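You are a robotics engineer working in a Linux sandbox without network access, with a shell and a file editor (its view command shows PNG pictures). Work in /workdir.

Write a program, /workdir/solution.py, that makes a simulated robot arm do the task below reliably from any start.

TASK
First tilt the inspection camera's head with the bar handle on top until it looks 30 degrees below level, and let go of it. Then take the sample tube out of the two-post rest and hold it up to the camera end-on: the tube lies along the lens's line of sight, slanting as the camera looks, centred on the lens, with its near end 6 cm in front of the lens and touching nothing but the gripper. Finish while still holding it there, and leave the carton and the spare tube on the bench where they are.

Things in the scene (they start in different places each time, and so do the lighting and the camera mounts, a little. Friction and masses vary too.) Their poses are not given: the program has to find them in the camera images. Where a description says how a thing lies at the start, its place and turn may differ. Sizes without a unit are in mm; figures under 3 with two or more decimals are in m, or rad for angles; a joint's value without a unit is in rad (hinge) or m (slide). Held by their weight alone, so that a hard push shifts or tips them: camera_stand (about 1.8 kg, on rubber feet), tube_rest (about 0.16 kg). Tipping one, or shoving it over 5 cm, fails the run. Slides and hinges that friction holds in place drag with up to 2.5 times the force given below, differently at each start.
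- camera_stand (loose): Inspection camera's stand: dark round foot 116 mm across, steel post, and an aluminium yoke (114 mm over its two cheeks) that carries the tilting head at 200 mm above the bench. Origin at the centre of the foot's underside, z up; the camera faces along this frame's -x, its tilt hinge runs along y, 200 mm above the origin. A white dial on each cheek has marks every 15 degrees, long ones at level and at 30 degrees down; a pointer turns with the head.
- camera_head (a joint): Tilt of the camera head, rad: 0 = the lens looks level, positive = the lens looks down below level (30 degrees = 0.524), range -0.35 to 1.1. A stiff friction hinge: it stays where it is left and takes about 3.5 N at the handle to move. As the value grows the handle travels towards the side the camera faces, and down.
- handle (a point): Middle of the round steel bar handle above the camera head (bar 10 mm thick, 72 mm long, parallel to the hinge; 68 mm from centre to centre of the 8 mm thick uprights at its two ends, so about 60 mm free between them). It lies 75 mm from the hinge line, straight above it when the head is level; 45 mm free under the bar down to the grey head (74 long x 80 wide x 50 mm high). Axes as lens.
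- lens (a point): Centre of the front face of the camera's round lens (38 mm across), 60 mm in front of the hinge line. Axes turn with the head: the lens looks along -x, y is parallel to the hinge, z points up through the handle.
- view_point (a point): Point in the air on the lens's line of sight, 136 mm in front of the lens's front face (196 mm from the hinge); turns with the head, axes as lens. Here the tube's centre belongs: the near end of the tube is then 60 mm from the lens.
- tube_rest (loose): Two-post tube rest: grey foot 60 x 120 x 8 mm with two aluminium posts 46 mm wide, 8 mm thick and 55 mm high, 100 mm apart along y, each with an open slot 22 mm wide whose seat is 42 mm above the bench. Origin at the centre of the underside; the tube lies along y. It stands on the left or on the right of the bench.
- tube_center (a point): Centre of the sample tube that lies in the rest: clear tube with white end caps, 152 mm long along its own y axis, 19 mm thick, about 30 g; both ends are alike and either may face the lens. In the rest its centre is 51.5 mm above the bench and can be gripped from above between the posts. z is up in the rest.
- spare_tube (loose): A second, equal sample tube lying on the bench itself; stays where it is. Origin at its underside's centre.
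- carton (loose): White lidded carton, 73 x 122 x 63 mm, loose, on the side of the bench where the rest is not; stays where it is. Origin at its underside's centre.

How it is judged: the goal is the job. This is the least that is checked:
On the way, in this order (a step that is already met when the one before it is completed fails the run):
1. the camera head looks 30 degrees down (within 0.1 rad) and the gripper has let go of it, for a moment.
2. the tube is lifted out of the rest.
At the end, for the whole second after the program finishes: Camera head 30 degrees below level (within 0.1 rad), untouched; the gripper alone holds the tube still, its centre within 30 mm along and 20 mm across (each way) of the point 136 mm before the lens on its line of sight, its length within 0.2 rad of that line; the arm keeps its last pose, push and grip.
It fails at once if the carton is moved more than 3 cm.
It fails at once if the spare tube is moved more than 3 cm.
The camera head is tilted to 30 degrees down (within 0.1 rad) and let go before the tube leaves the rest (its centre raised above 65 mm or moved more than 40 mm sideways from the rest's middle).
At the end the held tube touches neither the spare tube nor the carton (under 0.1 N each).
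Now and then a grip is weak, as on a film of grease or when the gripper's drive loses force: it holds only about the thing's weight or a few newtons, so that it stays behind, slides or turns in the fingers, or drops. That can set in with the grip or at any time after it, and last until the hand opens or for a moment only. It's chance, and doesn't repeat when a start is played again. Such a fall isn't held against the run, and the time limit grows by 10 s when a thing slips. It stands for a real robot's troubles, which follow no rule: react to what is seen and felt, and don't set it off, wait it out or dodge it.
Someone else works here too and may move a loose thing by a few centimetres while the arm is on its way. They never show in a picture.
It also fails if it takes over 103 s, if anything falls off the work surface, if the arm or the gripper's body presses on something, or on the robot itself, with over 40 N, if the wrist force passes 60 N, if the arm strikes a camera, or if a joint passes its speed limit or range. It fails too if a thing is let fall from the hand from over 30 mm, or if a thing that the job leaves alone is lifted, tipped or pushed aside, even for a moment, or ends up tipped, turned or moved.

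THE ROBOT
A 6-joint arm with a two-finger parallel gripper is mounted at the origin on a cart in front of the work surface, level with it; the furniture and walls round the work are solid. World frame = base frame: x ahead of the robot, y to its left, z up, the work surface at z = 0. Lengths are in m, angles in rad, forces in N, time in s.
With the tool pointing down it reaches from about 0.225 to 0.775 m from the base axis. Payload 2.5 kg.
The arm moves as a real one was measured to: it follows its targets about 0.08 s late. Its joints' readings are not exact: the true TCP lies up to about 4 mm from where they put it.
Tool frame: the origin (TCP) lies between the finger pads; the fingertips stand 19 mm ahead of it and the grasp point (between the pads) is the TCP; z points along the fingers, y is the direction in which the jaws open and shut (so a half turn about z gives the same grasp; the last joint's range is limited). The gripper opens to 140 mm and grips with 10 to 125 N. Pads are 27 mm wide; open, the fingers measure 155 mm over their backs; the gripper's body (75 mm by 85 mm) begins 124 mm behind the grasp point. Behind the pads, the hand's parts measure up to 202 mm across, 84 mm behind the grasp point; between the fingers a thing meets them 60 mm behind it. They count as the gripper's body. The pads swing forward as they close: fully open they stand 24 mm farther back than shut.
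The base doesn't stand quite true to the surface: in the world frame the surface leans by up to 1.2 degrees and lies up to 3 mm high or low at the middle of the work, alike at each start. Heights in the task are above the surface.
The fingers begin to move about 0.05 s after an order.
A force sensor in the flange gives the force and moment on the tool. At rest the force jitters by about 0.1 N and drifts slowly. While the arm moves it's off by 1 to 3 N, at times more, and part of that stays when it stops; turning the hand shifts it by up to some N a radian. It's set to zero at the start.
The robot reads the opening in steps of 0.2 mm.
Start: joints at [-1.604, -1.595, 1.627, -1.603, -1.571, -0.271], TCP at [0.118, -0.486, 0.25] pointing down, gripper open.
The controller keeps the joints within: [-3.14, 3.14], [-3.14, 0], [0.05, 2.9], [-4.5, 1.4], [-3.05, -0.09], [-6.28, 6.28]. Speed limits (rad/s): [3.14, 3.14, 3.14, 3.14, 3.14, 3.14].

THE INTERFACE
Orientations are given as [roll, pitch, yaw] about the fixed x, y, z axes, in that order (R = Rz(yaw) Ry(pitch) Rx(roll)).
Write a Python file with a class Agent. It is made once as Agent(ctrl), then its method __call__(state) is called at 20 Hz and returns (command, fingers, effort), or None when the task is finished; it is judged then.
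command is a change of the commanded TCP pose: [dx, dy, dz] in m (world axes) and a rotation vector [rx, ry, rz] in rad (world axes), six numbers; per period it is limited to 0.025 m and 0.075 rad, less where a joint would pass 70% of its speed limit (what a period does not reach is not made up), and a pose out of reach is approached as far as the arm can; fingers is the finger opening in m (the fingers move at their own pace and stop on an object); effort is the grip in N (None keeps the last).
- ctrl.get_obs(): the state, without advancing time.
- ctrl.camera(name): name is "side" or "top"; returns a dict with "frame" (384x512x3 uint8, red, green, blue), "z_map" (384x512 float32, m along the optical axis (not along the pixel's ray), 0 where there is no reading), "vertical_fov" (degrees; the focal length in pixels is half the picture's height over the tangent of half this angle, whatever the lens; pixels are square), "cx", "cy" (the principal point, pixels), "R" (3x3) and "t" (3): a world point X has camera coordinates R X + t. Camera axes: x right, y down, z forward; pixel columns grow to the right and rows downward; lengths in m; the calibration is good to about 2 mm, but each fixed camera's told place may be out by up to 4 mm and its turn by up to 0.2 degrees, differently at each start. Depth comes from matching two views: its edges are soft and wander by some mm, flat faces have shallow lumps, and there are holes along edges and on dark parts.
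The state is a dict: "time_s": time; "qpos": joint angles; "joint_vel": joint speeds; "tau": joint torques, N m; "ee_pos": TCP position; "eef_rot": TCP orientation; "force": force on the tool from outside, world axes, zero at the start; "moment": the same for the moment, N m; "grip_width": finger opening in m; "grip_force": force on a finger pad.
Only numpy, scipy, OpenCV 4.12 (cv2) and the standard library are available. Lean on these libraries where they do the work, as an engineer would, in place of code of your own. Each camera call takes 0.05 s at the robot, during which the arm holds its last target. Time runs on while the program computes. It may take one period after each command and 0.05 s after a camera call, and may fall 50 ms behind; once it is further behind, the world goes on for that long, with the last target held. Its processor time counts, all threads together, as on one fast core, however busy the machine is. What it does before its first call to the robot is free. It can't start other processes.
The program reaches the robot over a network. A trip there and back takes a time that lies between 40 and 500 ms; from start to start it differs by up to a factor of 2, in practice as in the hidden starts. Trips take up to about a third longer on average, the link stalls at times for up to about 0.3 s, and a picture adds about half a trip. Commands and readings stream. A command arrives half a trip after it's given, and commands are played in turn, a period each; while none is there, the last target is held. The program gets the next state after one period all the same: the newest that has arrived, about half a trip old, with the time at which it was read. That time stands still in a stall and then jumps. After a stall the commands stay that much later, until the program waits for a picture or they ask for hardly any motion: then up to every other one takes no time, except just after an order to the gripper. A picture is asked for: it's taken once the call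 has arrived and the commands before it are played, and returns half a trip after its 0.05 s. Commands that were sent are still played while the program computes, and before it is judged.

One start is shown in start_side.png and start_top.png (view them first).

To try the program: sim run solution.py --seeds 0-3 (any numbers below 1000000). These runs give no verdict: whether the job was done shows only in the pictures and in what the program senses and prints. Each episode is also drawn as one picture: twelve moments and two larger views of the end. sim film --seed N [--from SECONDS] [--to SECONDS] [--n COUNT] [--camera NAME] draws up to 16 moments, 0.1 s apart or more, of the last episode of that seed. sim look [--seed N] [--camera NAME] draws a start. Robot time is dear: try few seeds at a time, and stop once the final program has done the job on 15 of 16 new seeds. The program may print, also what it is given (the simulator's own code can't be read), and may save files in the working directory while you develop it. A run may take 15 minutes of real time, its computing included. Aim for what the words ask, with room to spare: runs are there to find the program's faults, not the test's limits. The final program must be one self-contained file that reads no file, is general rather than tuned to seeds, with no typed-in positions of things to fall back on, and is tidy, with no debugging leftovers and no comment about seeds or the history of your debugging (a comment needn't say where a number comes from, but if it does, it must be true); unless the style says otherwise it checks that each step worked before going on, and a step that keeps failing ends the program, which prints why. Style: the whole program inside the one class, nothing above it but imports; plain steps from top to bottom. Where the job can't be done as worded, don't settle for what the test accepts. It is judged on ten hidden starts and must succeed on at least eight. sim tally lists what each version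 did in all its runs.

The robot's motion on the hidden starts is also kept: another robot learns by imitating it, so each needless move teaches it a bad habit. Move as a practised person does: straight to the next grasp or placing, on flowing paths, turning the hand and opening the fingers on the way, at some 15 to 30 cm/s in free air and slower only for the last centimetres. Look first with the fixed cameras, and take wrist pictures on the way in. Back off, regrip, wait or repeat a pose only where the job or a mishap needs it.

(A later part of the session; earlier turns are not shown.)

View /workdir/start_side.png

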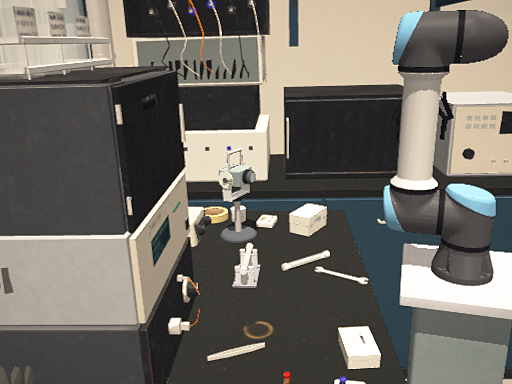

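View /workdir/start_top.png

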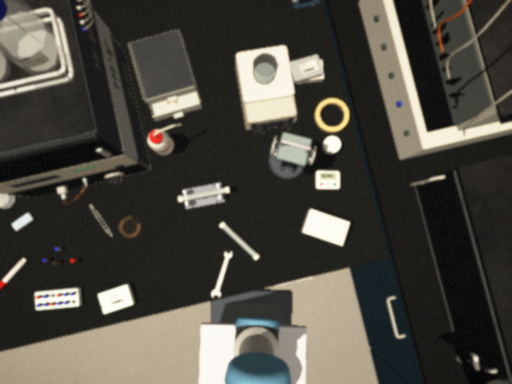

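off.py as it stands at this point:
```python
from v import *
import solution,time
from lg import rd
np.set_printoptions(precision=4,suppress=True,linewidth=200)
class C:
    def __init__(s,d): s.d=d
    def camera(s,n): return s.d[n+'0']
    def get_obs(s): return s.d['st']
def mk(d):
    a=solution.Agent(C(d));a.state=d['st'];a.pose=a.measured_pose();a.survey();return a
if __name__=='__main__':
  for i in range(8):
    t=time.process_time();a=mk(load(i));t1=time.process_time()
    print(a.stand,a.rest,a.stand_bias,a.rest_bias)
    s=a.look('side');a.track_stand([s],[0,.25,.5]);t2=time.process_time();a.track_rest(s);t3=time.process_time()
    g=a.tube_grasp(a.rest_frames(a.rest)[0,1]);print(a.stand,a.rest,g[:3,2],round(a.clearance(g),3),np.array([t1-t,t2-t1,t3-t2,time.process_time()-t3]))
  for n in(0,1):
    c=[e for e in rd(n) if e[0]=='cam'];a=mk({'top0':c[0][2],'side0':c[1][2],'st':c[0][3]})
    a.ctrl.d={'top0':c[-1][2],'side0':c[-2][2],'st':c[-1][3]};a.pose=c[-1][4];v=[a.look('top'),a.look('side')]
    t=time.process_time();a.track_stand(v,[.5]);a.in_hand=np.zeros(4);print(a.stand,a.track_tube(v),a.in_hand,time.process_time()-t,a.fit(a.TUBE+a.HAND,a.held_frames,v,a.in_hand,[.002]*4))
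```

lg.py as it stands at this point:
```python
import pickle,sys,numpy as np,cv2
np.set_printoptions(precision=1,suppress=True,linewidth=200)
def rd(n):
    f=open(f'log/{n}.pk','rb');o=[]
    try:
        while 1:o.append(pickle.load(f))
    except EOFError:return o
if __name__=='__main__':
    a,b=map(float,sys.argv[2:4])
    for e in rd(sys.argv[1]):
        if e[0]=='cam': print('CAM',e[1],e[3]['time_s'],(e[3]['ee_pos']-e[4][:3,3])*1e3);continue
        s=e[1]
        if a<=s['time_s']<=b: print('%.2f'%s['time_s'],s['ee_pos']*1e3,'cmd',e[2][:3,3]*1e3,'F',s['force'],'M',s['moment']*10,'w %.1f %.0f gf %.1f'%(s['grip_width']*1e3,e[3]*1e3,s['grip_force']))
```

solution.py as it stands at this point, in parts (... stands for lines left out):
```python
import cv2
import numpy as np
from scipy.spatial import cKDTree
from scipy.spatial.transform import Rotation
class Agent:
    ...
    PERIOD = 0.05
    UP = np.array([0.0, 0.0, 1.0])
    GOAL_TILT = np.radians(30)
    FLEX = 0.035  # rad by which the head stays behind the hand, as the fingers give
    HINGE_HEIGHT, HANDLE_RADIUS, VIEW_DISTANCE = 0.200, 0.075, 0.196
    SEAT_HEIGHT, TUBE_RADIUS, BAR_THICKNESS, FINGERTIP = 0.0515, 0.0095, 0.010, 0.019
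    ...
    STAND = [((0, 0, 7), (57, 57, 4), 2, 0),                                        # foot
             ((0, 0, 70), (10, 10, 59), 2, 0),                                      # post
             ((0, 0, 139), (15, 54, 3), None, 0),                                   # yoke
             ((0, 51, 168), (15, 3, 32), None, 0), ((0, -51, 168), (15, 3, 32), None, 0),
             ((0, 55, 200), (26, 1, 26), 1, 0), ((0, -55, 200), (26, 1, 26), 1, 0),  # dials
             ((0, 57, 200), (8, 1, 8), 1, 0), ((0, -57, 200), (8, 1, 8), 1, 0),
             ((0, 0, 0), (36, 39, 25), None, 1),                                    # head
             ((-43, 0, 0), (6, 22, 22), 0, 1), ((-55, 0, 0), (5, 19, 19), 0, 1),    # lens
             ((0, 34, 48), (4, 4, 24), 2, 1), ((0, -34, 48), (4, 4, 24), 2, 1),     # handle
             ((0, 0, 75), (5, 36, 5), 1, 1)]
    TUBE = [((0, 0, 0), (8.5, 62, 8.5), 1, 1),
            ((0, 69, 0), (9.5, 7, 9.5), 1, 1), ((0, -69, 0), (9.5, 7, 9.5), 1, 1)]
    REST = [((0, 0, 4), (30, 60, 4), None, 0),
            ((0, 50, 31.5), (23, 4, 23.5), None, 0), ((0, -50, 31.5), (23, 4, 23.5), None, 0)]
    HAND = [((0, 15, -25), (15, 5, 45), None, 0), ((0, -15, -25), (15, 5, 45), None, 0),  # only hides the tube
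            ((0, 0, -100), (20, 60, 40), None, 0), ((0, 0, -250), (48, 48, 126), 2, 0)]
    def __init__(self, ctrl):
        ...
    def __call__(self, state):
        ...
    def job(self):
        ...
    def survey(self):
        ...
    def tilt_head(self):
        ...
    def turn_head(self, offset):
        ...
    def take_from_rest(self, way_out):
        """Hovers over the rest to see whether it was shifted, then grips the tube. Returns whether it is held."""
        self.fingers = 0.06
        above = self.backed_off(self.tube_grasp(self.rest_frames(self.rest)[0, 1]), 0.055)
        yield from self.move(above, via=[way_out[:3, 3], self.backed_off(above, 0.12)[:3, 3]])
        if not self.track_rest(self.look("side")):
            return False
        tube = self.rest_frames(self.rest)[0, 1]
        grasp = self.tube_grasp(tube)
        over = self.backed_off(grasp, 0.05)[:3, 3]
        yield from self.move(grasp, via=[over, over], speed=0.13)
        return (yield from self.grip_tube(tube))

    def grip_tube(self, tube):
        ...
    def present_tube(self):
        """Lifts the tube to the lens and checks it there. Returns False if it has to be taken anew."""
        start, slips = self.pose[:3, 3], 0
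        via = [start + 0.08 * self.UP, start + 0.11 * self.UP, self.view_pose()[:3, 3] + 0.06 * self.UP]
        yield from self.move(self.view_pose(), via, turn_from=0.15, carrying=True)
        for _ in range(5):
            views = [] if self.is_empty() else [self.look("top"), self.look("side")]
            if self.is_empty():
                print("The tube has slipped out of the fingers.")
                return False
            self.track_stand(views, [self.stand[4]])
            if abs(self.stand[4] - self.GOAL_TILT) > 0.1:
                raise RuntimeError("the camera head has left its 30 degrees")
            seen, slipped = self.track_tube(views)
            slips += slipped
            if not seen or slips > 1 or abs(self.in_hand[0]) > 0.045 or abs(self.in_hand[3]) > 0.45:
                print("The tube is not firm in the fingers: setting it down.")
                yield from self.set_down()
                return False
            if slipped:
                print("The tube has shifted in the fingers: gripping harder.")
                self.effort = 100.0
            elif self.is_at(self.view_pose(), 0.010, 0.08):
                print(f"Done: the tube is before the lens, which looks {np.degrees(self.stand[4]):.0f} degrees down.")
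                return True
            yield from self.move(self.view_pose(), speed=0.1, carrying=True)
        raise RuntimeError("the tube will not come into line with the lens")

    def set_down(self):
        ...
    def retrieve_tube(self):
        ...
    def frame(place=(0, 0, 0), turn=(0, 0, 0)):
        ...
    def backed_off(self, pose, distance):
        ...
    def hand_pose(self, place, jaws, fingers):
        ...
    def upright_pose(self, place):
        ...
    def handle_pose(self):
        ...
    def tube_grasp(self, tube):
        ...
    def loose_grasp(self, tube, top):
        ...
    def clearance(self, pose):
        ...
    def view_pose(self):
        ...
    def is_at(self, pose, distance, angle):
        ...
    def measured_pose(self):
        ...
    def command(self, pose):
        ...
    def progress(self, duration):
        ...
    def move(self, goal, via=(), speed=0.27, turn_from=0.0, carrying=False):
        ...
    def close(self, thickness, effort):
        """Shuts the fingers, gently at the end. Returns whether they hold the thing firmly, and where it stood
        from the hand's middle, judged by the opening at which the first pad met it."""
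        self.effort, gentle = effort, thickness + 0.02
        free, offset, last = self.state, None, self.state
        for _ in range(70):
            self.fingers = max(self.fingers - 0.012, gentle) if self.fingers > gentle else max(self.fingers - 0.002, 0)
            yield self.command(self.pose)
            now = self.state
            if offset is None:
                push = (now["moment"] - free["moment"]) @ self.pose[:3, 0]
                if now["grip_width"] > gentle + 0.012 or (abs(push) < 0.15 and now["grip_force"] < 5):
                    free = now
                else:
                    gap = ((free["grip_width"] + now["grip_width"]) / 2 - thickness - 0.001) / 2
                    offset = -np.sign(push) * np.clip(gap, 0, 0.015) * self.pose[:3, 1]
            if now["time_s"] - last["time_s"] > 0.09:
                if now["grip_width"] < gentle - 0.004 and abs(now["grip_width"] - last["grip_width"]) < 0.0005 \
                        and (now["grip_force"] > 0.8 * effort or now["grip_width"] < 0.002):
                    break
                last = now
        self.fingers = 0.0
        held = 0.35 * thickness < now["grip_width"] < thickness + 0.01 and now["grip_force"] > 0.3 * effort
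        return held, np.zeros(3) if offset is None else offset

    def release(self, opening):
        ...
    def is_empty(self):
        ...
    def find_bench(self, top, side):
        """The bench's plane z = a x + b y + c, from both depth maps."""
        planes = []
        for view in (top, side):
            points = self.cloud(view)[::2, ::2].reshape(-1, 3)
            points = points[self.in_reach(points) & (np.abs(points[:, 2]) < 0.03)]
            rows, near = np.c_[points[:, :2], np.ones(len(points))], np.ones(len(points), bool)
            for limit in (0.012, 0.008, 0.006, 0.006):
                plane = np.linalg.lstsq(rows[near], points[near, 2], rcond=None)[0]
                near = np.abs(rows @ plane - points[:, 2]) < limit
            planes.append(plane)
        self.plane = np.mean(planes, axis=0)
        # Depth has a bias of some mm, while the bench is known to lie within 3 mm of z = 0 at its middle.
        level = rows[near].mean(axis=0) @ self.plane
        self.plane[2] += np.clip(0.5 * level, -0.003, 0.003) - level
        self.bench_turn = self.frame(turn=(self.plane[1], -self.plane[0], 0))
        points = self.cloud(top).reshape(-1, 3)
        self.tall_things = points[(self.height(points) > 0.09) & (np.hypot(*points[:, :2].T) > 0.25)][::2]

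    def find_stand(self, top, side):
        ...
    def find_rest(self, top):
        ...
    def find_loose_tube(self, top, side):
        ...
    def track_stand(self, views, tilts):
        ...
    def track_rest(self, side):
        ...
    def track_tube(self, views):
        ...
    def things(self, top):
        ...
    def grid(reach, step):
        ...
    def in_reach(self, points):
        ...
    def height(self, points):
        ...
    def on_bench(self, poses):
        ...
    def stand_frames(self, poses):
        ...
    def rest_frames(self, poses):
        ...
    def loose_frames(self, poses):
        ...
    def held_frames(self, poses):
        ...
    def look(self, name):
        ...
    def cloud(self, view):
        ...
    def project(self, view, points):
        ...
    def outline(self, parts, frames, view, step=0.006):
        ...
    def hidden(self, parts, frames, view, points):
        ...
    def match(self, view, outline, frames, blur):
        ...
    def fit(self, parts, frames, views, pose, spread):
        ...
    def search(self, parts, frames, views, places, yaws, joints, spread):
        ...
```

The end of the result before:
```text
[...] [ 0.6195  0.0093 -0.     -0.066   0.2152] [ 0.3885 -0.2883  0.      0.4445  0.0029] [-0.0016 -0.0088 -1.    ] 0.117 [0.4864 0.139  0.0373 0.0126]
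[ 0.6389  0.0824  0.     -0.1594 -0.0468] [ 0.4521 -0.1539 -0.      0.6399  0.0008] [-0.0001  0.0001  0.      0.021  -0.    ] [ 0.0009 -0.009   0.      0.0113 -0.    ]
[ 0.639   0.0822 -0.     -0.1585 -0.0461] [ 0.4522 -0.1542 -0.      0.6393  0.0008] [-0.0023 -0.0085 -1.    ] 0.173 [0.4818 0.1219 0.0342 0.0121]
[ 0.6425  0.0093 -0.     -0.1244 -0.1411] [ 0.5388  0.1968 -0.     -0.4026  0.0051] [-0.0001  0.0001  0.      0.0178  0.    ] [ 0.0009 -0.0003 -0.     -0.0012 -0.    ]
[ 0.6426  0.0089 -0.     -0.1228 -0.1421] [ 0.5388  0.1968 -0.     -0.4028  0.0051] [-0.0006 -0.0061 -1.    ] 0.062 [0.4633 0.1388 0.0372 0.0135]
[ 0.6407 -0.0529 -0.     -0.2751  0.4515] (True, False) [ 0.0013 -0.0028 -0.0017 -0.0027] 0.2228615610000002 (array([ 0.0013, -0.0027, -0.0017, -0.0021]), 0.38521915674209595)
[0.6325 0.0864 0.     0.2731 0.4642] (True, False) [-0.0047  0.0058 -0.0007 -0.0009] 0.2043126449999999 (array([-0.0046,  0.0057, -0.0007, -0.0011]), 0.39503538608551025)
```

```bash
cd /workdir; python3 - <<'E'
s=open('solution.py').read()
a=s.index('            if now["time_s"] - last["time_s"] > 0.09:');b=s.index('        self.fingers = 0.0\n        held')
s=s[:a]+'''            if abs(now["grip_width"] - still["grip_width"]) > 0.0005 or now["grip_width"] > gentle > now["grip_force"] * 0:
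                still = now
'''.replace(' or now["grip_width"] > gentle > now["grip_force"] * 0',' or (now["grip_width"] > gentle and now["grip_force"] < 5)')+'''            elif now["time_s"] - still["time_s"] > (0.04 if now["grip_force"] > 0.8 * effort else 0.4):
                break
'''+s[b:]
s=s.replace("free, offset, last =","free, offset, still =").replace('(now["grip_width"] > gentle and','(now["grip_width"] > gentle - 0.004 and')
open('solution.py','w').write(s)
E
cat > dry.py <<'E'
from off import *
from scipy.spatial.transform import Rotation as Ro
def fk(q):
    T=np.diag([-1.,-1,1,1])
    for t,dd,a,al in zip(q,[.1625,0,0,.1333,.0997,.3244],[0,-.425,-.3922,0,0,0],[np.pi/2,0,0,np.pi/2,-np.pi/2,0]):
        c,s,ca,sa=np.cos(t),np.sin(t),np.cos(al),np.sin(al)
        T=T@np.array([[c,-s*ca,s*sa,a*c],[s,c*ca,-c*sa,a*s],[0,sa,ca,dd],[0,0,0,1]])
    return T
def err(T,G): return np.r_[G[:3,3]-T[:3,3],Ro.from_matrix(G[:3,:3]@T[:3,:3].T).as_rotvec()]
def ik(q,G):
    for _ in range(2):
        T=fk(q);J=np.array([err(T,fk(q+1e-5*e))/1e-5 for e in np.eye(6)]).T;q=q+np.linalg.solve(J,err(T,G))
    return q
def dist(parts,F,X):
    o=[]
    for c,h,ax,b in parts:
        p=np.abs((X-F[b,:3,3])@F[b,:3,:3]-np.array(c)/1e3)-np.array(h)/1e3
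        o.append(np.linalg.norm(np.maximum(p,0),axis=1).min())
    return min(o)
def run(d,ds=0,dr=0):
    a=mk(d);a.stand=a.stand+ds;a.rest=a.rest+dr;ph=[0]
    a.look=lambda n:None
    a.track_rest=lambda s:True;a.track_tube=lambda v:(True,False);a.survey=lambda:None
    def ts(v,t): 
        if len(t)==3:a.stand[4]=.524
    a.track_stand=ts
    def close(th,e):
        ph[0]+=1;a.fingers=th;yield a.command(a.pose);return True,np.zeros(3)
    a.close=close
    st=dict(d['st']);q=st['qpos'];off=np.linalg.inv(a.measured_pose())@fk(q);R={};n=0;vq=0;w=.14
    def rec(k,v): R[k]=min(R.get(k,9),v)
    while (r:=a(st)) is not None:
        n+=1;q2=ik(q,a.pose@off);vq=max(vq,abs(q2-q).max()/.05/3.14);q=q2;rec('elbow',q[2]);rec('-rot',-np.linalg.norm(r[0][3:]));w=a.fingers
        X=np.array([(x,s*(w/2+t),z) for x in(-.0135,0,.0135) for s in(-1,1) for t in(0,.01) for z in np.linspace(-.05,.019-.024*(w/.14)**2,8)])@a.pose[:3,:3].T+a.pose[:3,3]
        SF=a.stand_frames(a.stand)[0];RF=a.rest_frames(a.rest)[0]
        if ph[0]==0 or (ph[0]>=1 and a.stand[4]==.524): rec('fing-stand%d'%ph[0],dist(a.STAND,SF,X))
        if ph[0]==0:
            for k in np.arange(8)*np.pi/4: rec('shifted',dist(a.STAND,a.stand_frames(a.stand+(.035*np.cos(k),.035*np.sin(k),0,0,0))[0],X))
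        if ph[0]==1: rec('fing-rest',dist(a.REST+a.TUBE,RF,X))
        if ph[0]==2:
            X=np.linspace(-.076,.076,30)[:,None]*a.pose[:3,0]+a.pose[:3,3]
            if X[15,2]>.075: rec('tube-rest',dist(a.REST,RF,X)-.0095)
            else: rec('-slot',-abs((X[[5,24]]-RF[1,:3,3])@RF[1,:3,0]).max())
            rec('tube-stand',dist(a.STAND,SF,X)-.0095)
            rec('tube-tall',np.sort(np.linalg.norm(a.tall_things[::5,None]-X[[0,-1]],axis=2).min(1))[2])
        T=a.tall_things;a.tall_things=T[np.linalg.norm(T[:,:2]-mk_s[:2],axis=1)>.12];rec('tall',a.clearance(a.pose));a.tall_things=T
    th=a.things(a.first_top);th=th[a.height(th)<.08]
    print(n*.05,round(vq,2),{k:round(float(v),3) for k,v in R.items()},'under',np.sort(np.linalg.norm(th[:,None]-X,axis=2).min(1))[3].round(3))
import io,contextlib
for i in range(8):
    d=load(i);mk_s=mk(d).stand;run(d)
E
OMP_NUM_THREADS=1 OPENBLAS_NUM_THREADS=1 python3 dry.py | grep -v Done
```

```text
10.350000000000001 0.48 {'elbow': 1.154, '-rot': -0.059, 'fing-stand0': 0.048, 'shifted': 0.015, 'tall': -0.082, 'fing-rest': 0.013, 'fing-stand1': 0.02, 'fing-stand2': 0.112, '-slot': -0.0, 'tube-stand': 0.041, 'tube-tall': 0.064, 'tube-rest': 0.022} under 0.055
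10.850000000000001 0.28 {'elbow': 1.116, '-rot': -0.059, 'fing-stand0': 0.049, 'shifted': 0.016, 'tall': -0.08, 'fing-rest': 0.021, 'fing-stand1': 0.022, 'fing-stand2': 0.076, '-slot': -0.0, 'tube-stand': 0.029, 'tube-tall': 0.068, 'tube-rest': 0.015} under 0.057
11.850000000000001 0.28 {'elbow': 0.813, '-rot': -0.06, 'fing-stand0': 0.042, 'shifted': 0.014, 'tall': -0.077, 'fing-rest': 0.021, 'fing-stand1': 0.021, 'fing-stand2': 0.109, '-slot': -0.0, 'tube-stand': 0.041, 'tube-tall': 0.08, 'tube-rest': 0.017} under 0.058
11.05 0.41 {'elbow': 0.971, '-rot': -0.06, 'fing-stand0': 0.049, 'shifted': 0.016, 'tall': -0.08, 'fing-rest': 0.021, 'fing-stand1': 0.021, 'fing-stand2': 0.115, '-slot': -0.0, 'tube-stand': 0.044, 'tube-tall': 0.072, 'tube-rest': 0.013} under 0.046
10.100000000000001 0.43 {'elbow': 1.146, '-rot': -0.052, 'fing-stand0': 0.049, 'shifted': 0.016, 'tall': -0.08, 'fing-rest': 0.021, 'fing-stand1': 0.021, 'fing-stand2': 0.115, '-slot': -0.0, 'tube-stand': 0.043, 'tube-tall': 0.07, 'tube-rest': 0.015} under 0.07
10.350000000000001 0.34 {'elbow': 1.349, '-rot': -0.059, 'fing-stand0': 0.047, 'shifted': 0.012, 'tall': -0.077, 'fing-rest': 0.021, 'fing-stand1': 0.021, 'fing-stand2': 0.111, '-slot': -0.0, 'tube-stand': 0.042, 'tube-tall': 0.07, 'tube-rest': 0.01} under 0.046
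10.600000000000001 0.44 {'elbow': 0.917, '-rot': -0.058, 'fing-stand0': 0.047, 'shifted': 0.015, 'tall': -0.081, 'fing-rest': 0.021, 'fing-stand1': 0.021, 'fing-stand2': 0.1, '-slot': -0.0, 'tube-stand': 0.036, 'tube-tall': 0.055, 'tube-rest': 0.012} under 0.06
10.950000000000001 0.33 {'elbow': 0.906, '-rot': -0.059, 'fing-stand0': 0.041, 'shifted': 0.015, 'tall': -0.078, 'fing-rest': 0.021, 'fing-stand1': 0.021, 'fing-stand2': 0.087, '-slot': -0.0, 'tube-stand': 0.033, 'tube-tall': 0.066, 'tube-rest': 0.02} under 0.09
```

```bash
cd /workdir; python3 - <<'E'
s=open('solution.py').read()
s=s.replace('''        self.tall_things = points[(self.height(points) > 0.09) & (np.hypot(*points[:, :2].T) > 0.25)][::2]
''','''        off_arm = np.minimum(np.hypot(*points[:, :2].T), np.hypot(*(points[:, :2] - self.pose[:2, 3]).T)) > 0.25
        self.tall_things = points[(self.height(points) > 0.09) & off_arm][::2]
''')
s=s.replace("self.view_pose()[:3, 3] + 0.06 * self.UP]","self.backed_off(self.view_pose(), 0.08)[:3, 3]]")
open('solution.py','w').write(s)
E
cat >> wrap.txt <<'E'
    def track_stand(s, v, t):
        o = s.stand.copy(); super().track_stand(v, t); print('t=%.1f stand' % s.state['time_s'], (s.stand - o).round(4), s.stand.round(3))
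    def track_rest(s, v):
        o = s.rest.copy(); r = super().track_rest(v); print('t=%.1f rest' % s.state['time_s'], r, (s.rest - o).round(4), s.rest.round(3)); return r
    def track_tube(s, v):
        o = s.in_hand.copy(); r = super().track_tube(v); print('t=%.1f tube' % s.state['time_s'], r, o.round(4), s.in_hand.round(4), ((s.view_pose() - s.pose)[:3, 3]).round(4)); return r
    def close(s, a, b):
        r = yield from super().close(a, b); print('t=%.1f close' % s.state['time_s'], r[0], r[1].round(4), s.state['grip_width'], round(s.state['grip_force'])); return r
    def find_loose_tube(s, a, b):
        r = super().find_loose_tube(a, b); print('loose', r[:3, 3].round(4), r[:3, 1].round(2)); return r
np.set_printoptions(suppress=True, linewidth=200)
E
OMP_NUM_THREADS=1 OPENBLAS_NUM_THREADS=1 python3 dry.py | grep -v Done; cat solution.py wrap.txt > dbg.py; sim run dbg.py --seeds 2-5
```

```text
10.350000000000001 0.48 {'elbow': 1.154, '-rot': -0.059, 'fing-stand0': 0.048, 'shifted': 0.015, 'tall': 0.037, 'fing-rest': 0.013, 'fing-stand1': 0.02, 'fing-stand2': 0.122, '-slot': -0.001, 'tube-stand': 0.05, 'tube-tall': 0.066, 'tube-rest': 0.022} under 0.055
10.850000000000001 0.28 {'elbow': 1.116, '-rot': -0.059, 'fing-stand0': 0.049, 'shifted': 0.016, 'tall': 0.105, 'fing-rest': 0.021, 'fing-stand1': 0.022, 'fing-stand2': 0.089, '-slot': -0.0, 'tube-stand': 0.04, 'tube-tall': 0.075, 'tube-rest': 0.015} under 0.057
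11.850000000000001 0.28 {'elbow': 0.813, '-rot': -0.06, 'fing-stand0': 0.042, 'shifted': 0.014, 'tall': 0.065, 'fing-rest': 0.021, 'fing-stand1': 0.021, 'fing-stand2': 0.12, '-slot': -0.0, 'tube-stand': 0.05, 'tube-tall': 0.085, 'tube-rest': 0.017} under 0.058
11.05 0.41 {'elbow': 0.971, '-rot': -0.06, 'fing-stand0': 0.049, 'shifted': 0.016, 'tall': 0.108, 'fing-rest': 0.021, 'fing-stand1': 0.021, 'fing-stand2': 0.122, '-slot': -0.0, 'tube-stand': 0.05, 'tube-tall': 0.076, 'tube-rest': 0.013} under 0.046
10.15 0.43 {'elbow': 1.146, '-rot': -0.052, 'fing-stand0': 0.049, 'shifted': 0.016, 'tall': 0.072, 'fing-rest': 0.021, 'fing-stand1': 0.021, 'fing-stand2': 0.122, '-slot': -0.0, 'tube-stand': 0.051, 'tube-tall': 0.074, 'tube-rest': 0.015} under 0.07
10.350000000000001 0.34 {'elbow': 1.349, '-rot': -0.059, 'fing-stand0': 0.047, 'shifted': 0.012, 'tall': 0.107, 'fing-rest': 0.021, 'fing-stand1': 0.021, 'fing-stand2': 0.122, '-slot': -0.0, 'tube-stand': 0.05, 'tube-tall': 0.074, 'tube-rest': 0.01} under 0.046
10.600000000000001 0.44 {'elbow': 0.917, '-rot': -0.058, 'fing-stand0': 0.047, 'shifted': 0.015, 'tall': 0.112, 'fing-rest': 0.021, 'fing-stand1': 0.021, 'fing-stand2': 0.113, '-slot': -0.0, 'tube-stand': 0.048, 'tube-tall': 0.067, 'tube-rest': 0.013} under 0.06
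10.950000000000001 0.33 {'elbow': 0.906, '-rot': -0.059, 'fing-stand0': 0.041, 'shifted': 0.015, 'tall': 0.061, 'fing-rest': 0.021, 'fing-stand1': 0.021, 'fing-stand2': 0.1, '-slot': -0.0, 'tube-stand': 0.045, 'tube-tall': 0.076, 'tube-rest': 0.014} under 0.09
seed 2: ran (23.52 s, 1.1 s of it while the program computed)
  peaks (forces smoothed over 0.04 s; joint_speed as a share of its limit): {'wrist_N': 6.6, 'joint_speed': 0.28}; upsets: ['camera_stand was moved 19 mm at 18.0 s']
  printed:
    log 8
    t=5.9 stand [ 0.     -0.0001 -0.     -0.0007  0.0008] [ 0.622  0.04  -0.    -0.248  0.065]
    t=7.5 close True [-0.0059  0.0015 -0.0004] 0.00644 59
    t=9.9 stand [-0.0003  0.0005 -0.     -0.0116  0.4327] [ 0.616  0.042 -0.    -0.259  0.498]
    t=12.6 rest True [-0.0001  0.0003  0.     -0.0014 -0.    ] [ 0.494 -0.152  0.    -0.152  0.002]
    t=14.9 close True [-0.  0.  0.] 0.01679 49
    t=19.3 stand [ 0.0168 -0.0103 -0.      0.0063  0.0162] [ 0.633  0.032 -0.    -0.253  0.514]
    t=19.3 tube (True, False) [0. 0. 0. 0.] [ 0.005  -0.0052 -0.0026  0.0044] [ 0.0138 -0.016  -0.0075]
    t=21.7 stand [-0.      0.0002 -0.      0.0014  0.001 ] [ 0.633  0.032 -0.    -0.252  0.515]
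    t=21.7 tube (True, False) [ 0.005  -0.0052 -0.0026  0.0044] [ 0.0057 -0.0056 -0.0021 -0.0053] [-0.0009 -0.0002 -0.0001]
    Done: the tube is before the lens, which looks 30 degrees down.
seed 3: ran (23.1 s, 0.92 s of it while the program computed)
  peaks (forces smoothed over 0.04 s; joint_speed as a share of its limit): {'wrist_N': 5.47, 'joint_speed': 0.27}; upsets: ['camera_stand was moved 25 mm at 5.4 s']
  printed:
    log 11
    t=6.0 stand [-0.0127  0.0222 -0.      0.0068  0.0135] [ 0.645 -0.026 -0.     0.063 -0.126]
    t=8.4 close True [-0.0021 -0.0001  0.    ] 0.00644 59
    t=11.1 stand [-0.0001 -0.0002 -0.      0.0069  0.6084] [ 0.643 -0.026 -0.     0.07   0.482]
    t=14.5 rest True [-0.0002  0.0003 -0.     -0.0015  0.    ] [0.444 0.329 0.    0.007 0.008]
    t=16.8 close True [-0. -0.  0.] 0.01679 49
    t=21.3 stand [ 0.0004 -0.0003 -0.      0.003  -0.0084] [ 0.643 -0.027 -0.     0.073  0.474]
    t=21.3 tube (True, False) [0. 0. 0. 0.] [-0.0037 -0.0027 -0.0017  0.0052] [-0.003   0.0016 -0.0018]
    Done: the tube is before the lens, which looks 27 degrees down.
seed 4: ran (30.98 s, 1.11 s of it while the program computed)
  peaks (forces smoothed over 0.04 s; joint_speed as a share of its limit): {'wrist_N': 4.64, 'joint_speed': 0.42}
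  printed:
    log 9
    t=6.0 stand [ 0.      0.0002 -0.      0.0029  0.0019] [ 0.61  -0.037 -0.    -0.247  0.056]
    t=7.8 close True [-0.0001  0.     -0.    ] 0.006670000000000001 59
    t=10.2 stand [ 0.0008 -0.0013 -0.     -0.0036  0.4796] [ 0.611 -0.038 -0.    -0.25   0.536]
    t=13.2 rest True [-0.      0.0001  0.      0.0003  0.    ] [ 0.447  0.295  0.     0.814 -0.002]
    t=15.6 close True [-0. -0.  0.] 0.01679 49
    The tube has slipped out of the fingers.
    t=23.6 rest True [-0.0004  0.0007  0.      0.0113 -0.    ] [ 0.448  0.297  0.     0.825 -0.002]
    t=25.9 close True [-0.0007 -0.0008  0.    ] 0.01679 49
    t=29.2 stand [-0.0006  0.0014 -0.     -0.0028 -0.0046] [ 0.61  -0.037 -0.    -0.253  0.531]
    t=29.2 tube (True, False) [-0. -0.  0.  0.] [ 0.005  -0.003  -0.0015  0.004 ] [-0.0052 -0.     -0.003 ]
    Done: the tube is before the lens, which looks 30 degrees down.
seed 5: stopped at 21.12 s: the program stopped with an error, or used up its computing time (21.12 s, 0.71 s of it while the program computed)
  peaks (forces smoothed over 0.04 s; joint_speed as a share of its limit): {'wrist_N': 6.17, 'joint_speed': 0.32}
  printed:
    Traceback (most recent call last):
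      File "/workdir/dbg.py", line 618, in __call__
        r = super().__call__(st)
      File "/workdir/dbg.py", line 45, in __call__
        return next(self.steps, None)
      File "/workdir/dbg.py", line 58, in job
        if held and (yield from self.present_tube()):
                     ^^^^^^^^^^^^^^^^^^^^^^^^^^^^^^
      File "/workdir/dbg.py", line 142, in present_tube
        seen, slipped = self.track_tube(views)
                        ~~~~~~~~~~~~~~~^^^^^^^
      File "/workdir/dbg.py", line 626, in track_tube
        o = s.in_hand.copy(); r = super().track_tube(v); print('t=%.1f tube' % s.state['time_s'], r, o.round(4), s.in_hand.round(4), ((s.view_pose() - s.pose)[:3, 3]).round(4)); return r
                                  ~~~~~~~~~~~~~~~~~~^^^
      File "/workdir/dbg.py", line 435, in track_tube
        far = self.search(*shape, views, self.grid(0.06, 0.004)[:, [0, 2, 1]], np.arange(-1.2, 1.21, 0.15), [0], spread)
      File "/workdir/dbg.py", line 601, in search
        return max((self.fit(parts, frames, views, pose, spread) for _, pose in found[:2]), key=lambda fit: fit[1])
      File "/workdir/dbg.py", line 601, in <genexpr>
        return max((self.fit(parts, frames, views, pose, spread) for _, pose in found[:2]), key=lambda fit: fit[1])
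                    ~~~~~~~~^^^^^^^^^^^^^^^^^^^^^^^^^^^^^^^^^^^^
      File "/workdir/dbg.py", line 581, in fit
        outlines = [self.outline(parts, frames(pose)[0], view) for view in views]
                    ~~~~~~~~~~~~^^^^^^^^^^^^^^^^^^^^^^^^^^^^^^
      File "/workdir/dbg.py", line 549, in outline
        return slots.reshape(len(slots), -1), weights.ravel().astype(np.float32)
               ~~~~~~~~~~~~~^^^^^^^^^^^^^^^^
    ValueError: cannot reshape array of size 0 into shape (0,newaxis)
    log 10
    t=6.3 stand [ 0.0004 -0.0014  0.     -0.0048 -0.0037] [ 0.643  0.008  0.    -0.131 -0.143]
    t=8.1 close True [-0.0003  0.      0.    ] 0.00644 59
    t=11.0 stand [-0.0003  0.0015  0.      0.0133  0.6477] [ 0.642  0.009  0.    -0.117  0.505]
    t=14.0 rest True [-0.0008  0.0008 -0.     -0.0027  0.    ] [ 0.538  0.198  0.    -0.406  0.005]
    t=16.5 close True [-0.  0. -0.] 0.01679 49
    t=20.9 stand [ 0.0001 -0.0004 -0.      0.     -0.0114] [ 0.642  0.009  0.    -0.117  0.494]
seed 2 drawn, picture: /workdir/pics/film_20_2.png
seed 3 drawn, picture: /workdir/pics/film_20_3.png
seed 4 drawn, picture: /workdir/pics/film_20_4.png
seed 5 drawn, picture: /workdir/pics/film_20_5.png
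4 run
```

View /workdir/pics/film_20_4.png

```bash
cd /workdir; python3 lg.py 9 14.5 21 | cut -c1-140 | awk 'NR%2'
```

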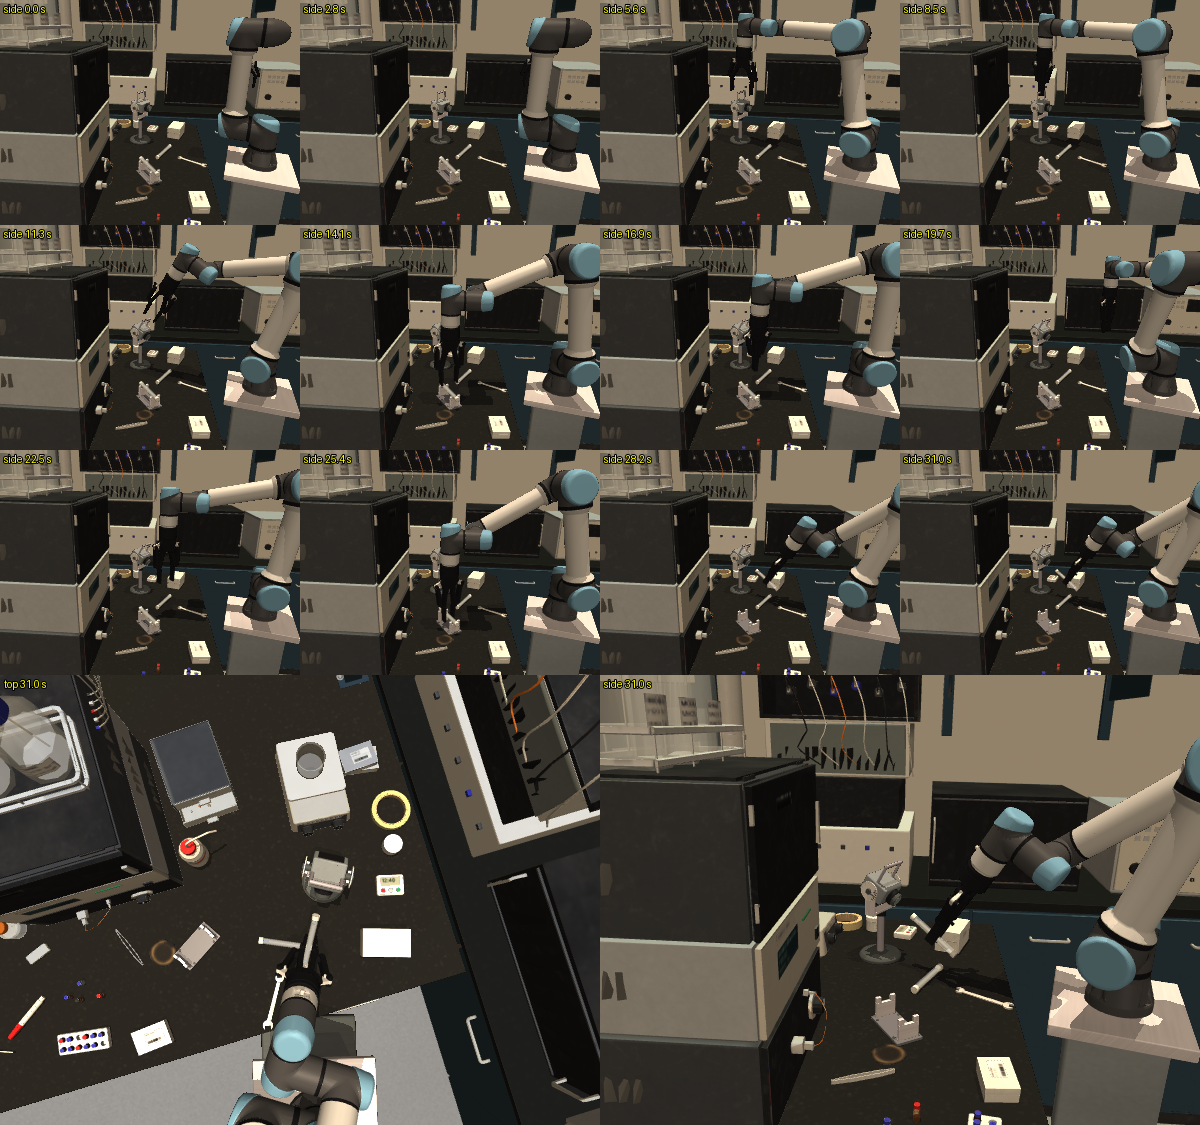

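```text
CAM top 0.55 [ 0.  0. -0.]
CAM side 6.05 [ 0.  0. -0.]
CAM side 13.225 [-0.  0. -0.]
14.59 [448.4 294.5  54.8] cmd [448.4 294.5  48.2] F [ 2.  -1.8  0.5] M [-0.5 -1.   0.2] w 60.0 31 gf 0.0
14.69 [448.4 294.4  50.4] cmd [448.4 294.5  48.2] F [ 2.1 -0.9 -0.3] M [-0.5 -0.8  0. ] w 60.0 27 gf 0.0
14.79 [448.3 294.4  48.5] cmd [448.4 294.5  48.2] F [ 2.3 -1.4 -0.1] M [-0.4 -0.9  0.1] w 60.0 23 gf 0.0
14.90 [448.4 294.4  48.2] cmd [448.4 294.5  48.2] F [ 2.4 -1.3  0.2] M [-0.5 -1.   0.1] w 54.1 19 gf 0.0
14.96 [448.4 294.5  48.2] cmd [448.4 294.5  48.2] F [ 2.3 -1.6  0.4] M [-0.4 -0.9  0.2] w 40.9 15 gf 0.0
15.06 [448.4 294.5  48.2] cmd [448.4 294.5  48.2] F [ 2.2 -1.4  0.3] M [-0.5 -0.9  0.2] w 35.2 11 gf 0.0
15.17 [448.4 294.5  48.3] cmd [448.4 294.5  48.2] F [ 2.4 -1.5  0.4] M [-0.5 -0.9  0.2] w 31.1 7 gf 0.0
15.24 [448.4 294.5  48.2] cmd [448.4 294.5  48.2] F [ 2.3 -1.5  0.2] M [-0.5 -1.   0.1] w 27.4 3 gf 0.0
15.34 [448.4 294.5  48.2] cmd [448.4 294.5  48.2] F [ 2.3 -2.2  0.5] M [-1.6 -0.2  0.1] w 24.2 0 gf 0.0
15.45 [448.4 294.4  48.2] cmd [448.4 294.5  48.2] F [ 2.5 -0.6  0.9] M [ 0.6 -1.   0.1] w 19.6 0 gf 0.0
15.53 [448.5 294.5  48.4] cmd [448.4 294.5  48.2] F [ 2.3 -1.5  1.9] M [-0.6  0.   0.1] w 17.9 0 gf 23.0
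15.59 [448.6 294.5  48.5] cmd [448.4 294.5  48.4] F [ 2.  -1.5  3. ] M [-1.   0.6  0.1] w 16.8 0 gf 48.6
15.78 [448.5 294.5  48.4] cmd [448.4 294.5  52.4] F [ 2.5 -1.6  0.2] M [-0.6 -0.8  0.1] w 18.2 0 gf 14.6
15.90 [448.5 294.5  48.3] cmd [448.4 294.3  65.6] F [ 2.3 -1.6  0.9] M [-0.4 -0.8  0.1] w 18.6 0 gf 2.9
15.98 [448.5 294.5  48.3] cmd [448.  291.6  87.8] F [ 2.4 -1.5  1. ] M [-0.3 -0.9  0.2] w 18.6 0 gf 2.8
16.10 [448.5 294.5  48.3] cmd [446.5 280.2 111. ] F [ 1.9 -1.7  1. ] M [-0.4 -0.9  0.2] w 18.6 0 gf 2.8
16.19 [448.5 294.5  48.3] cmd [444.  259.4 126.9] F [ 2.4 -1.7  0.9] M [-0.5 -1.   0.1] w 18.6 0 gf 2.8
16.30 [448.4 294.4  48.6] cmd [441.3 235.  136.3] F [ 2.  -1.9 -0.2] M [-0.6 -0.8  0.3] w 18.6 0 gf 2.7
16.39 [448.2 294.4  51.5] cmd [438.6 209.4 141.9] F [ 2.3 -1.3 -1.2] M [-0.5 -0.9  0.1] w 18.6 0 gf 2.6
16.48 [448.1 294.2  61.4] cmd [436.3 183.3 145. ] F [ 1.6 -0.7 -0.5] M [ 0.  -0.8  0.2] w 18.6 0 gf 2.0
16.57 [448.  292.9  77.2] cmd [434.2 157.  146.3] F [ 2.9 -1.7 -1.6] M [ 0.8 -1.2 -0. ] w 17.0 0 gf 0.0
16.67 [447.4 285.8 100.8] cmd [432.9 135.4 146.1] F [ 3.4 -0.5  0.9] M [ 1.7 -1.4  0. ] w 0.0 0 gf 0.0
16.79 [445.  263.6 123.9] cmd [432.2 122.3 145.5] F [ 2.6 -0.9  1.6] M [ 0.3 -1.4  0.1] w 0.0 0 gf 0.0
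16.90 [442.1 237.8 135.4] cmd [432.  117.5 145.1] F [ 2.7 -0.6  2. ] M [ 0.2 -0.3  0.2] w 0.0 0 gf 0.0
16.98 [440.  218.7 140.2] cmd [432.  117.5 145.1] F [ 2.6 -1.6  0.7] M [0.5 0.4 0.1] w 0.0 45 gf 0.0
17.07 [437.5 192.8 144.1] cmd [432.  117.5 145.1] F [ 3.5 -0.4  1. ] M [1.1 1.3 0. ] w 0.0 45 gf 0.0
17.17 [435.5 168.9 145.9] cmd [432.  117.6 145.3] F [ 0.9 -2.9  0.9] M [-2.7  4.  -0.6] w 0.0 45 gf 0.0
17.27 [433.6 144.7 146.3] cmd [430.7 118.  149.1] F [ 2.5 -2.7  0.5] M [ 0.5  4.1 -0.2] w 0.0 45 gf 0.0
17.38 [432.4 128.  145.7] cmd [426.2 118.3 161.7] F [ 2.6 -2.1  1.1] M [ 0.1  5.1 -0.4] w 0.0 45 gf 0.0
17.45 [432.  120.7 145.3] cmd [417.4 114.7 182.1] F [ 2.4 -2.1 -0.5] M [ 0.4  5.5 -0.4] w 0.0 45 gf 0.0
17.54 [431.9 117.8 145.2] cmd [405.5 102.8 202.5] F [ 2.7 -0.8  0.4] M [1.4 5.  0. ] w 7.8 45 gf 0.0
17.60 [432.  117.5 145.2] cmd [393.3  84.1 216.9] F [ 3.2 -1.   0.3] M [1.8 4.9 0. ] w 22.3 45 gf 0.0
17.80 [431.9 117.6 145.3] cmd [381.8  61.7 225.8] F [ 3.1 -0.5  0.1] M [2.  4.8 0.2] w 45.1 45 gf 0.0
17.89 [430.9 117.8 147.8] cmd [371.2  37.7 230.7] F [ 3.2 -0.2 -1.1] M [1.9 4.9 0.2] w 45.1 45 gf 0.0
17.99 [427.3 118.2 157.6] cmd [361.3  13.  232.8] F [ 3.8 -0.5 -2. ] M [2.5 4.8 0.4] w 45.1 45 gf 0.0
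18.09 [419.9 115.8 175.9] cmd [352.  -12.  232.9] F [ 4.5 -0.9  0.1] M [3.4 4.2 0.7] w 45.1 45 gf 0.0
18.18 [410.3 107.6 195. ] cmd [343.2 -37.2 231.6] F [ 1.3 -4.2  3.2] M [-1.5  5.6 -0.9] w 45.1 45 gf 0.0
18.28 [401.4  96.6 207.7] cmd [334.9 -62.4 229.1] F [ 2.8  0.4 -2.2] M [3.5 4.3 0.8] w 45.1 45 gf 0.0
18.38 [390.   77.2 219.8] cmd [326.8 -87.7 225.8] F [ 2.2 -1.1  0.2] M [2.  4.  0.2] w 45.1 45 gf 0.0
18.48 [378.9  54.3 227.4] cmd [ 319.  -112.9  221.7] F [ 3.  -0.6  0.7] M [1.5 3.7 0.2] w 45.1 45 gf 0.0
18.55 [371.8  38.3 230.4] cmd [ 311.5 -138.1  217. ] F [ 1.6 -1.8  0.8] M [1.1 3.4 0.1] w 45.1 45 gf 0.0
18.63 [363.5  17.7 232.5] cmd [ 304.3 -162.7  211.9] F [ 2.8 -0.2  1.3] M [1.1 3.  0.2] w 45.1 45 gf 0.0
18.69 [357.9   3.2 233. ] cmd [ 298.2 -184.   207.1] F [ 1.6 -0.1  0.8] M [1.  2.5 0.1] w 45.1 45 gf 0.0
18.78 [349.6 -19.8 232.6] cmd [ 293.7 -199.8  203.3] F [ 2.3 -1.5 -1.3] M [0.8 2.1 0.2] w 45.1 45 gf 0.0
18.97 [334.  -66.  228.7] cmd [ 291.1 -209.1  201.1] F [ 3.5 -1.9  1. ] M [0.3 1.  0.2] w 45.1 45 gf 0.0
19.07 [326.  -91.2 225.3] cmd [ 290.1 -212.8  200.1] F [ 3.1 -1.1  0.1] M [0.2 0.4 0.1] w 45.1 45 gf 0.0
19.17 [ 318.2 -116.4  221.1] cmd [ 290.  -213.4  200. ] F [ 4.1 -1.5 -0.1] M [-0.2 -0.3  0.2] w 45.1 45 gf 0.0
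19.22 [ 314.4 -129.   218.8] cmd [ 290.  -213.2  200. ] F [ 3.  -1.7  0.5] M [-0.3 -0.4  0.2] w 45.1 60 gf 0.0
20.27 [ 290.  -213.4  200. ] cmd [ 291.2 -209.3  200.2] F [ 3.2 -1.   0.4] M [-0.4 -0.9  0.2] w 45.1 60 gf 0.0
20.37 [ 290.  -213.4  200. ] cmd [ 295.3 -196.4  200.6] F [ 3.2 -1.1  0.1] M [-0.3 -1.   0.2] w 45.1 60 gf 0.0
20.44 [ 290.  -213.4  200. ] cmd [ 302.1 -174.7  201.2] F [ 3.1 -0.7  0.4] M [-0.3 -1.   0.1] w 45.1 60 gf 0.0
20.54 [ 290.  -213.4  200. ] cmd [ 310.2 -149.1  201.6] F [ 3.  -1.2  0.3] M [-0.4 -0.9  0.3] w 45.1 60 gf 0.0
20.68 [ 290.  -213.3  200. ] cmd [ 318.2 -123.4  201.8] F [ 3.  -1.   0.5] M [-0.4 -0.9  0.2] w 47.4 60 gf 0.0
20.77 [ 290.4 -212.   200. ] cmd [326.3 -97.6 201.7] F [ 2.8 -2.1 -0.2] M [-1.5 -0.5  0.1] w 59.8 60 gf 0.0
20.85 [ 292.  -206.8  200.2] cmd [334.4 -71.9 201.4] F [ 2.7 -3.7  0.6] M [-2.4 -0.4  0.2] w 60.0 60 gf 0.0
20.94 [ 295.9 -194.7  200.6] cmd [342.5 -46.2 200.9] F [ 1.8 -3.6 -0.6] M [-2.6 -0.3  0.3] w 60.0 60 gf 0.0
CAM side 23.5917 [-0. -0. -0.]
CAM side 29.25 [-0.  0. -0.]
```

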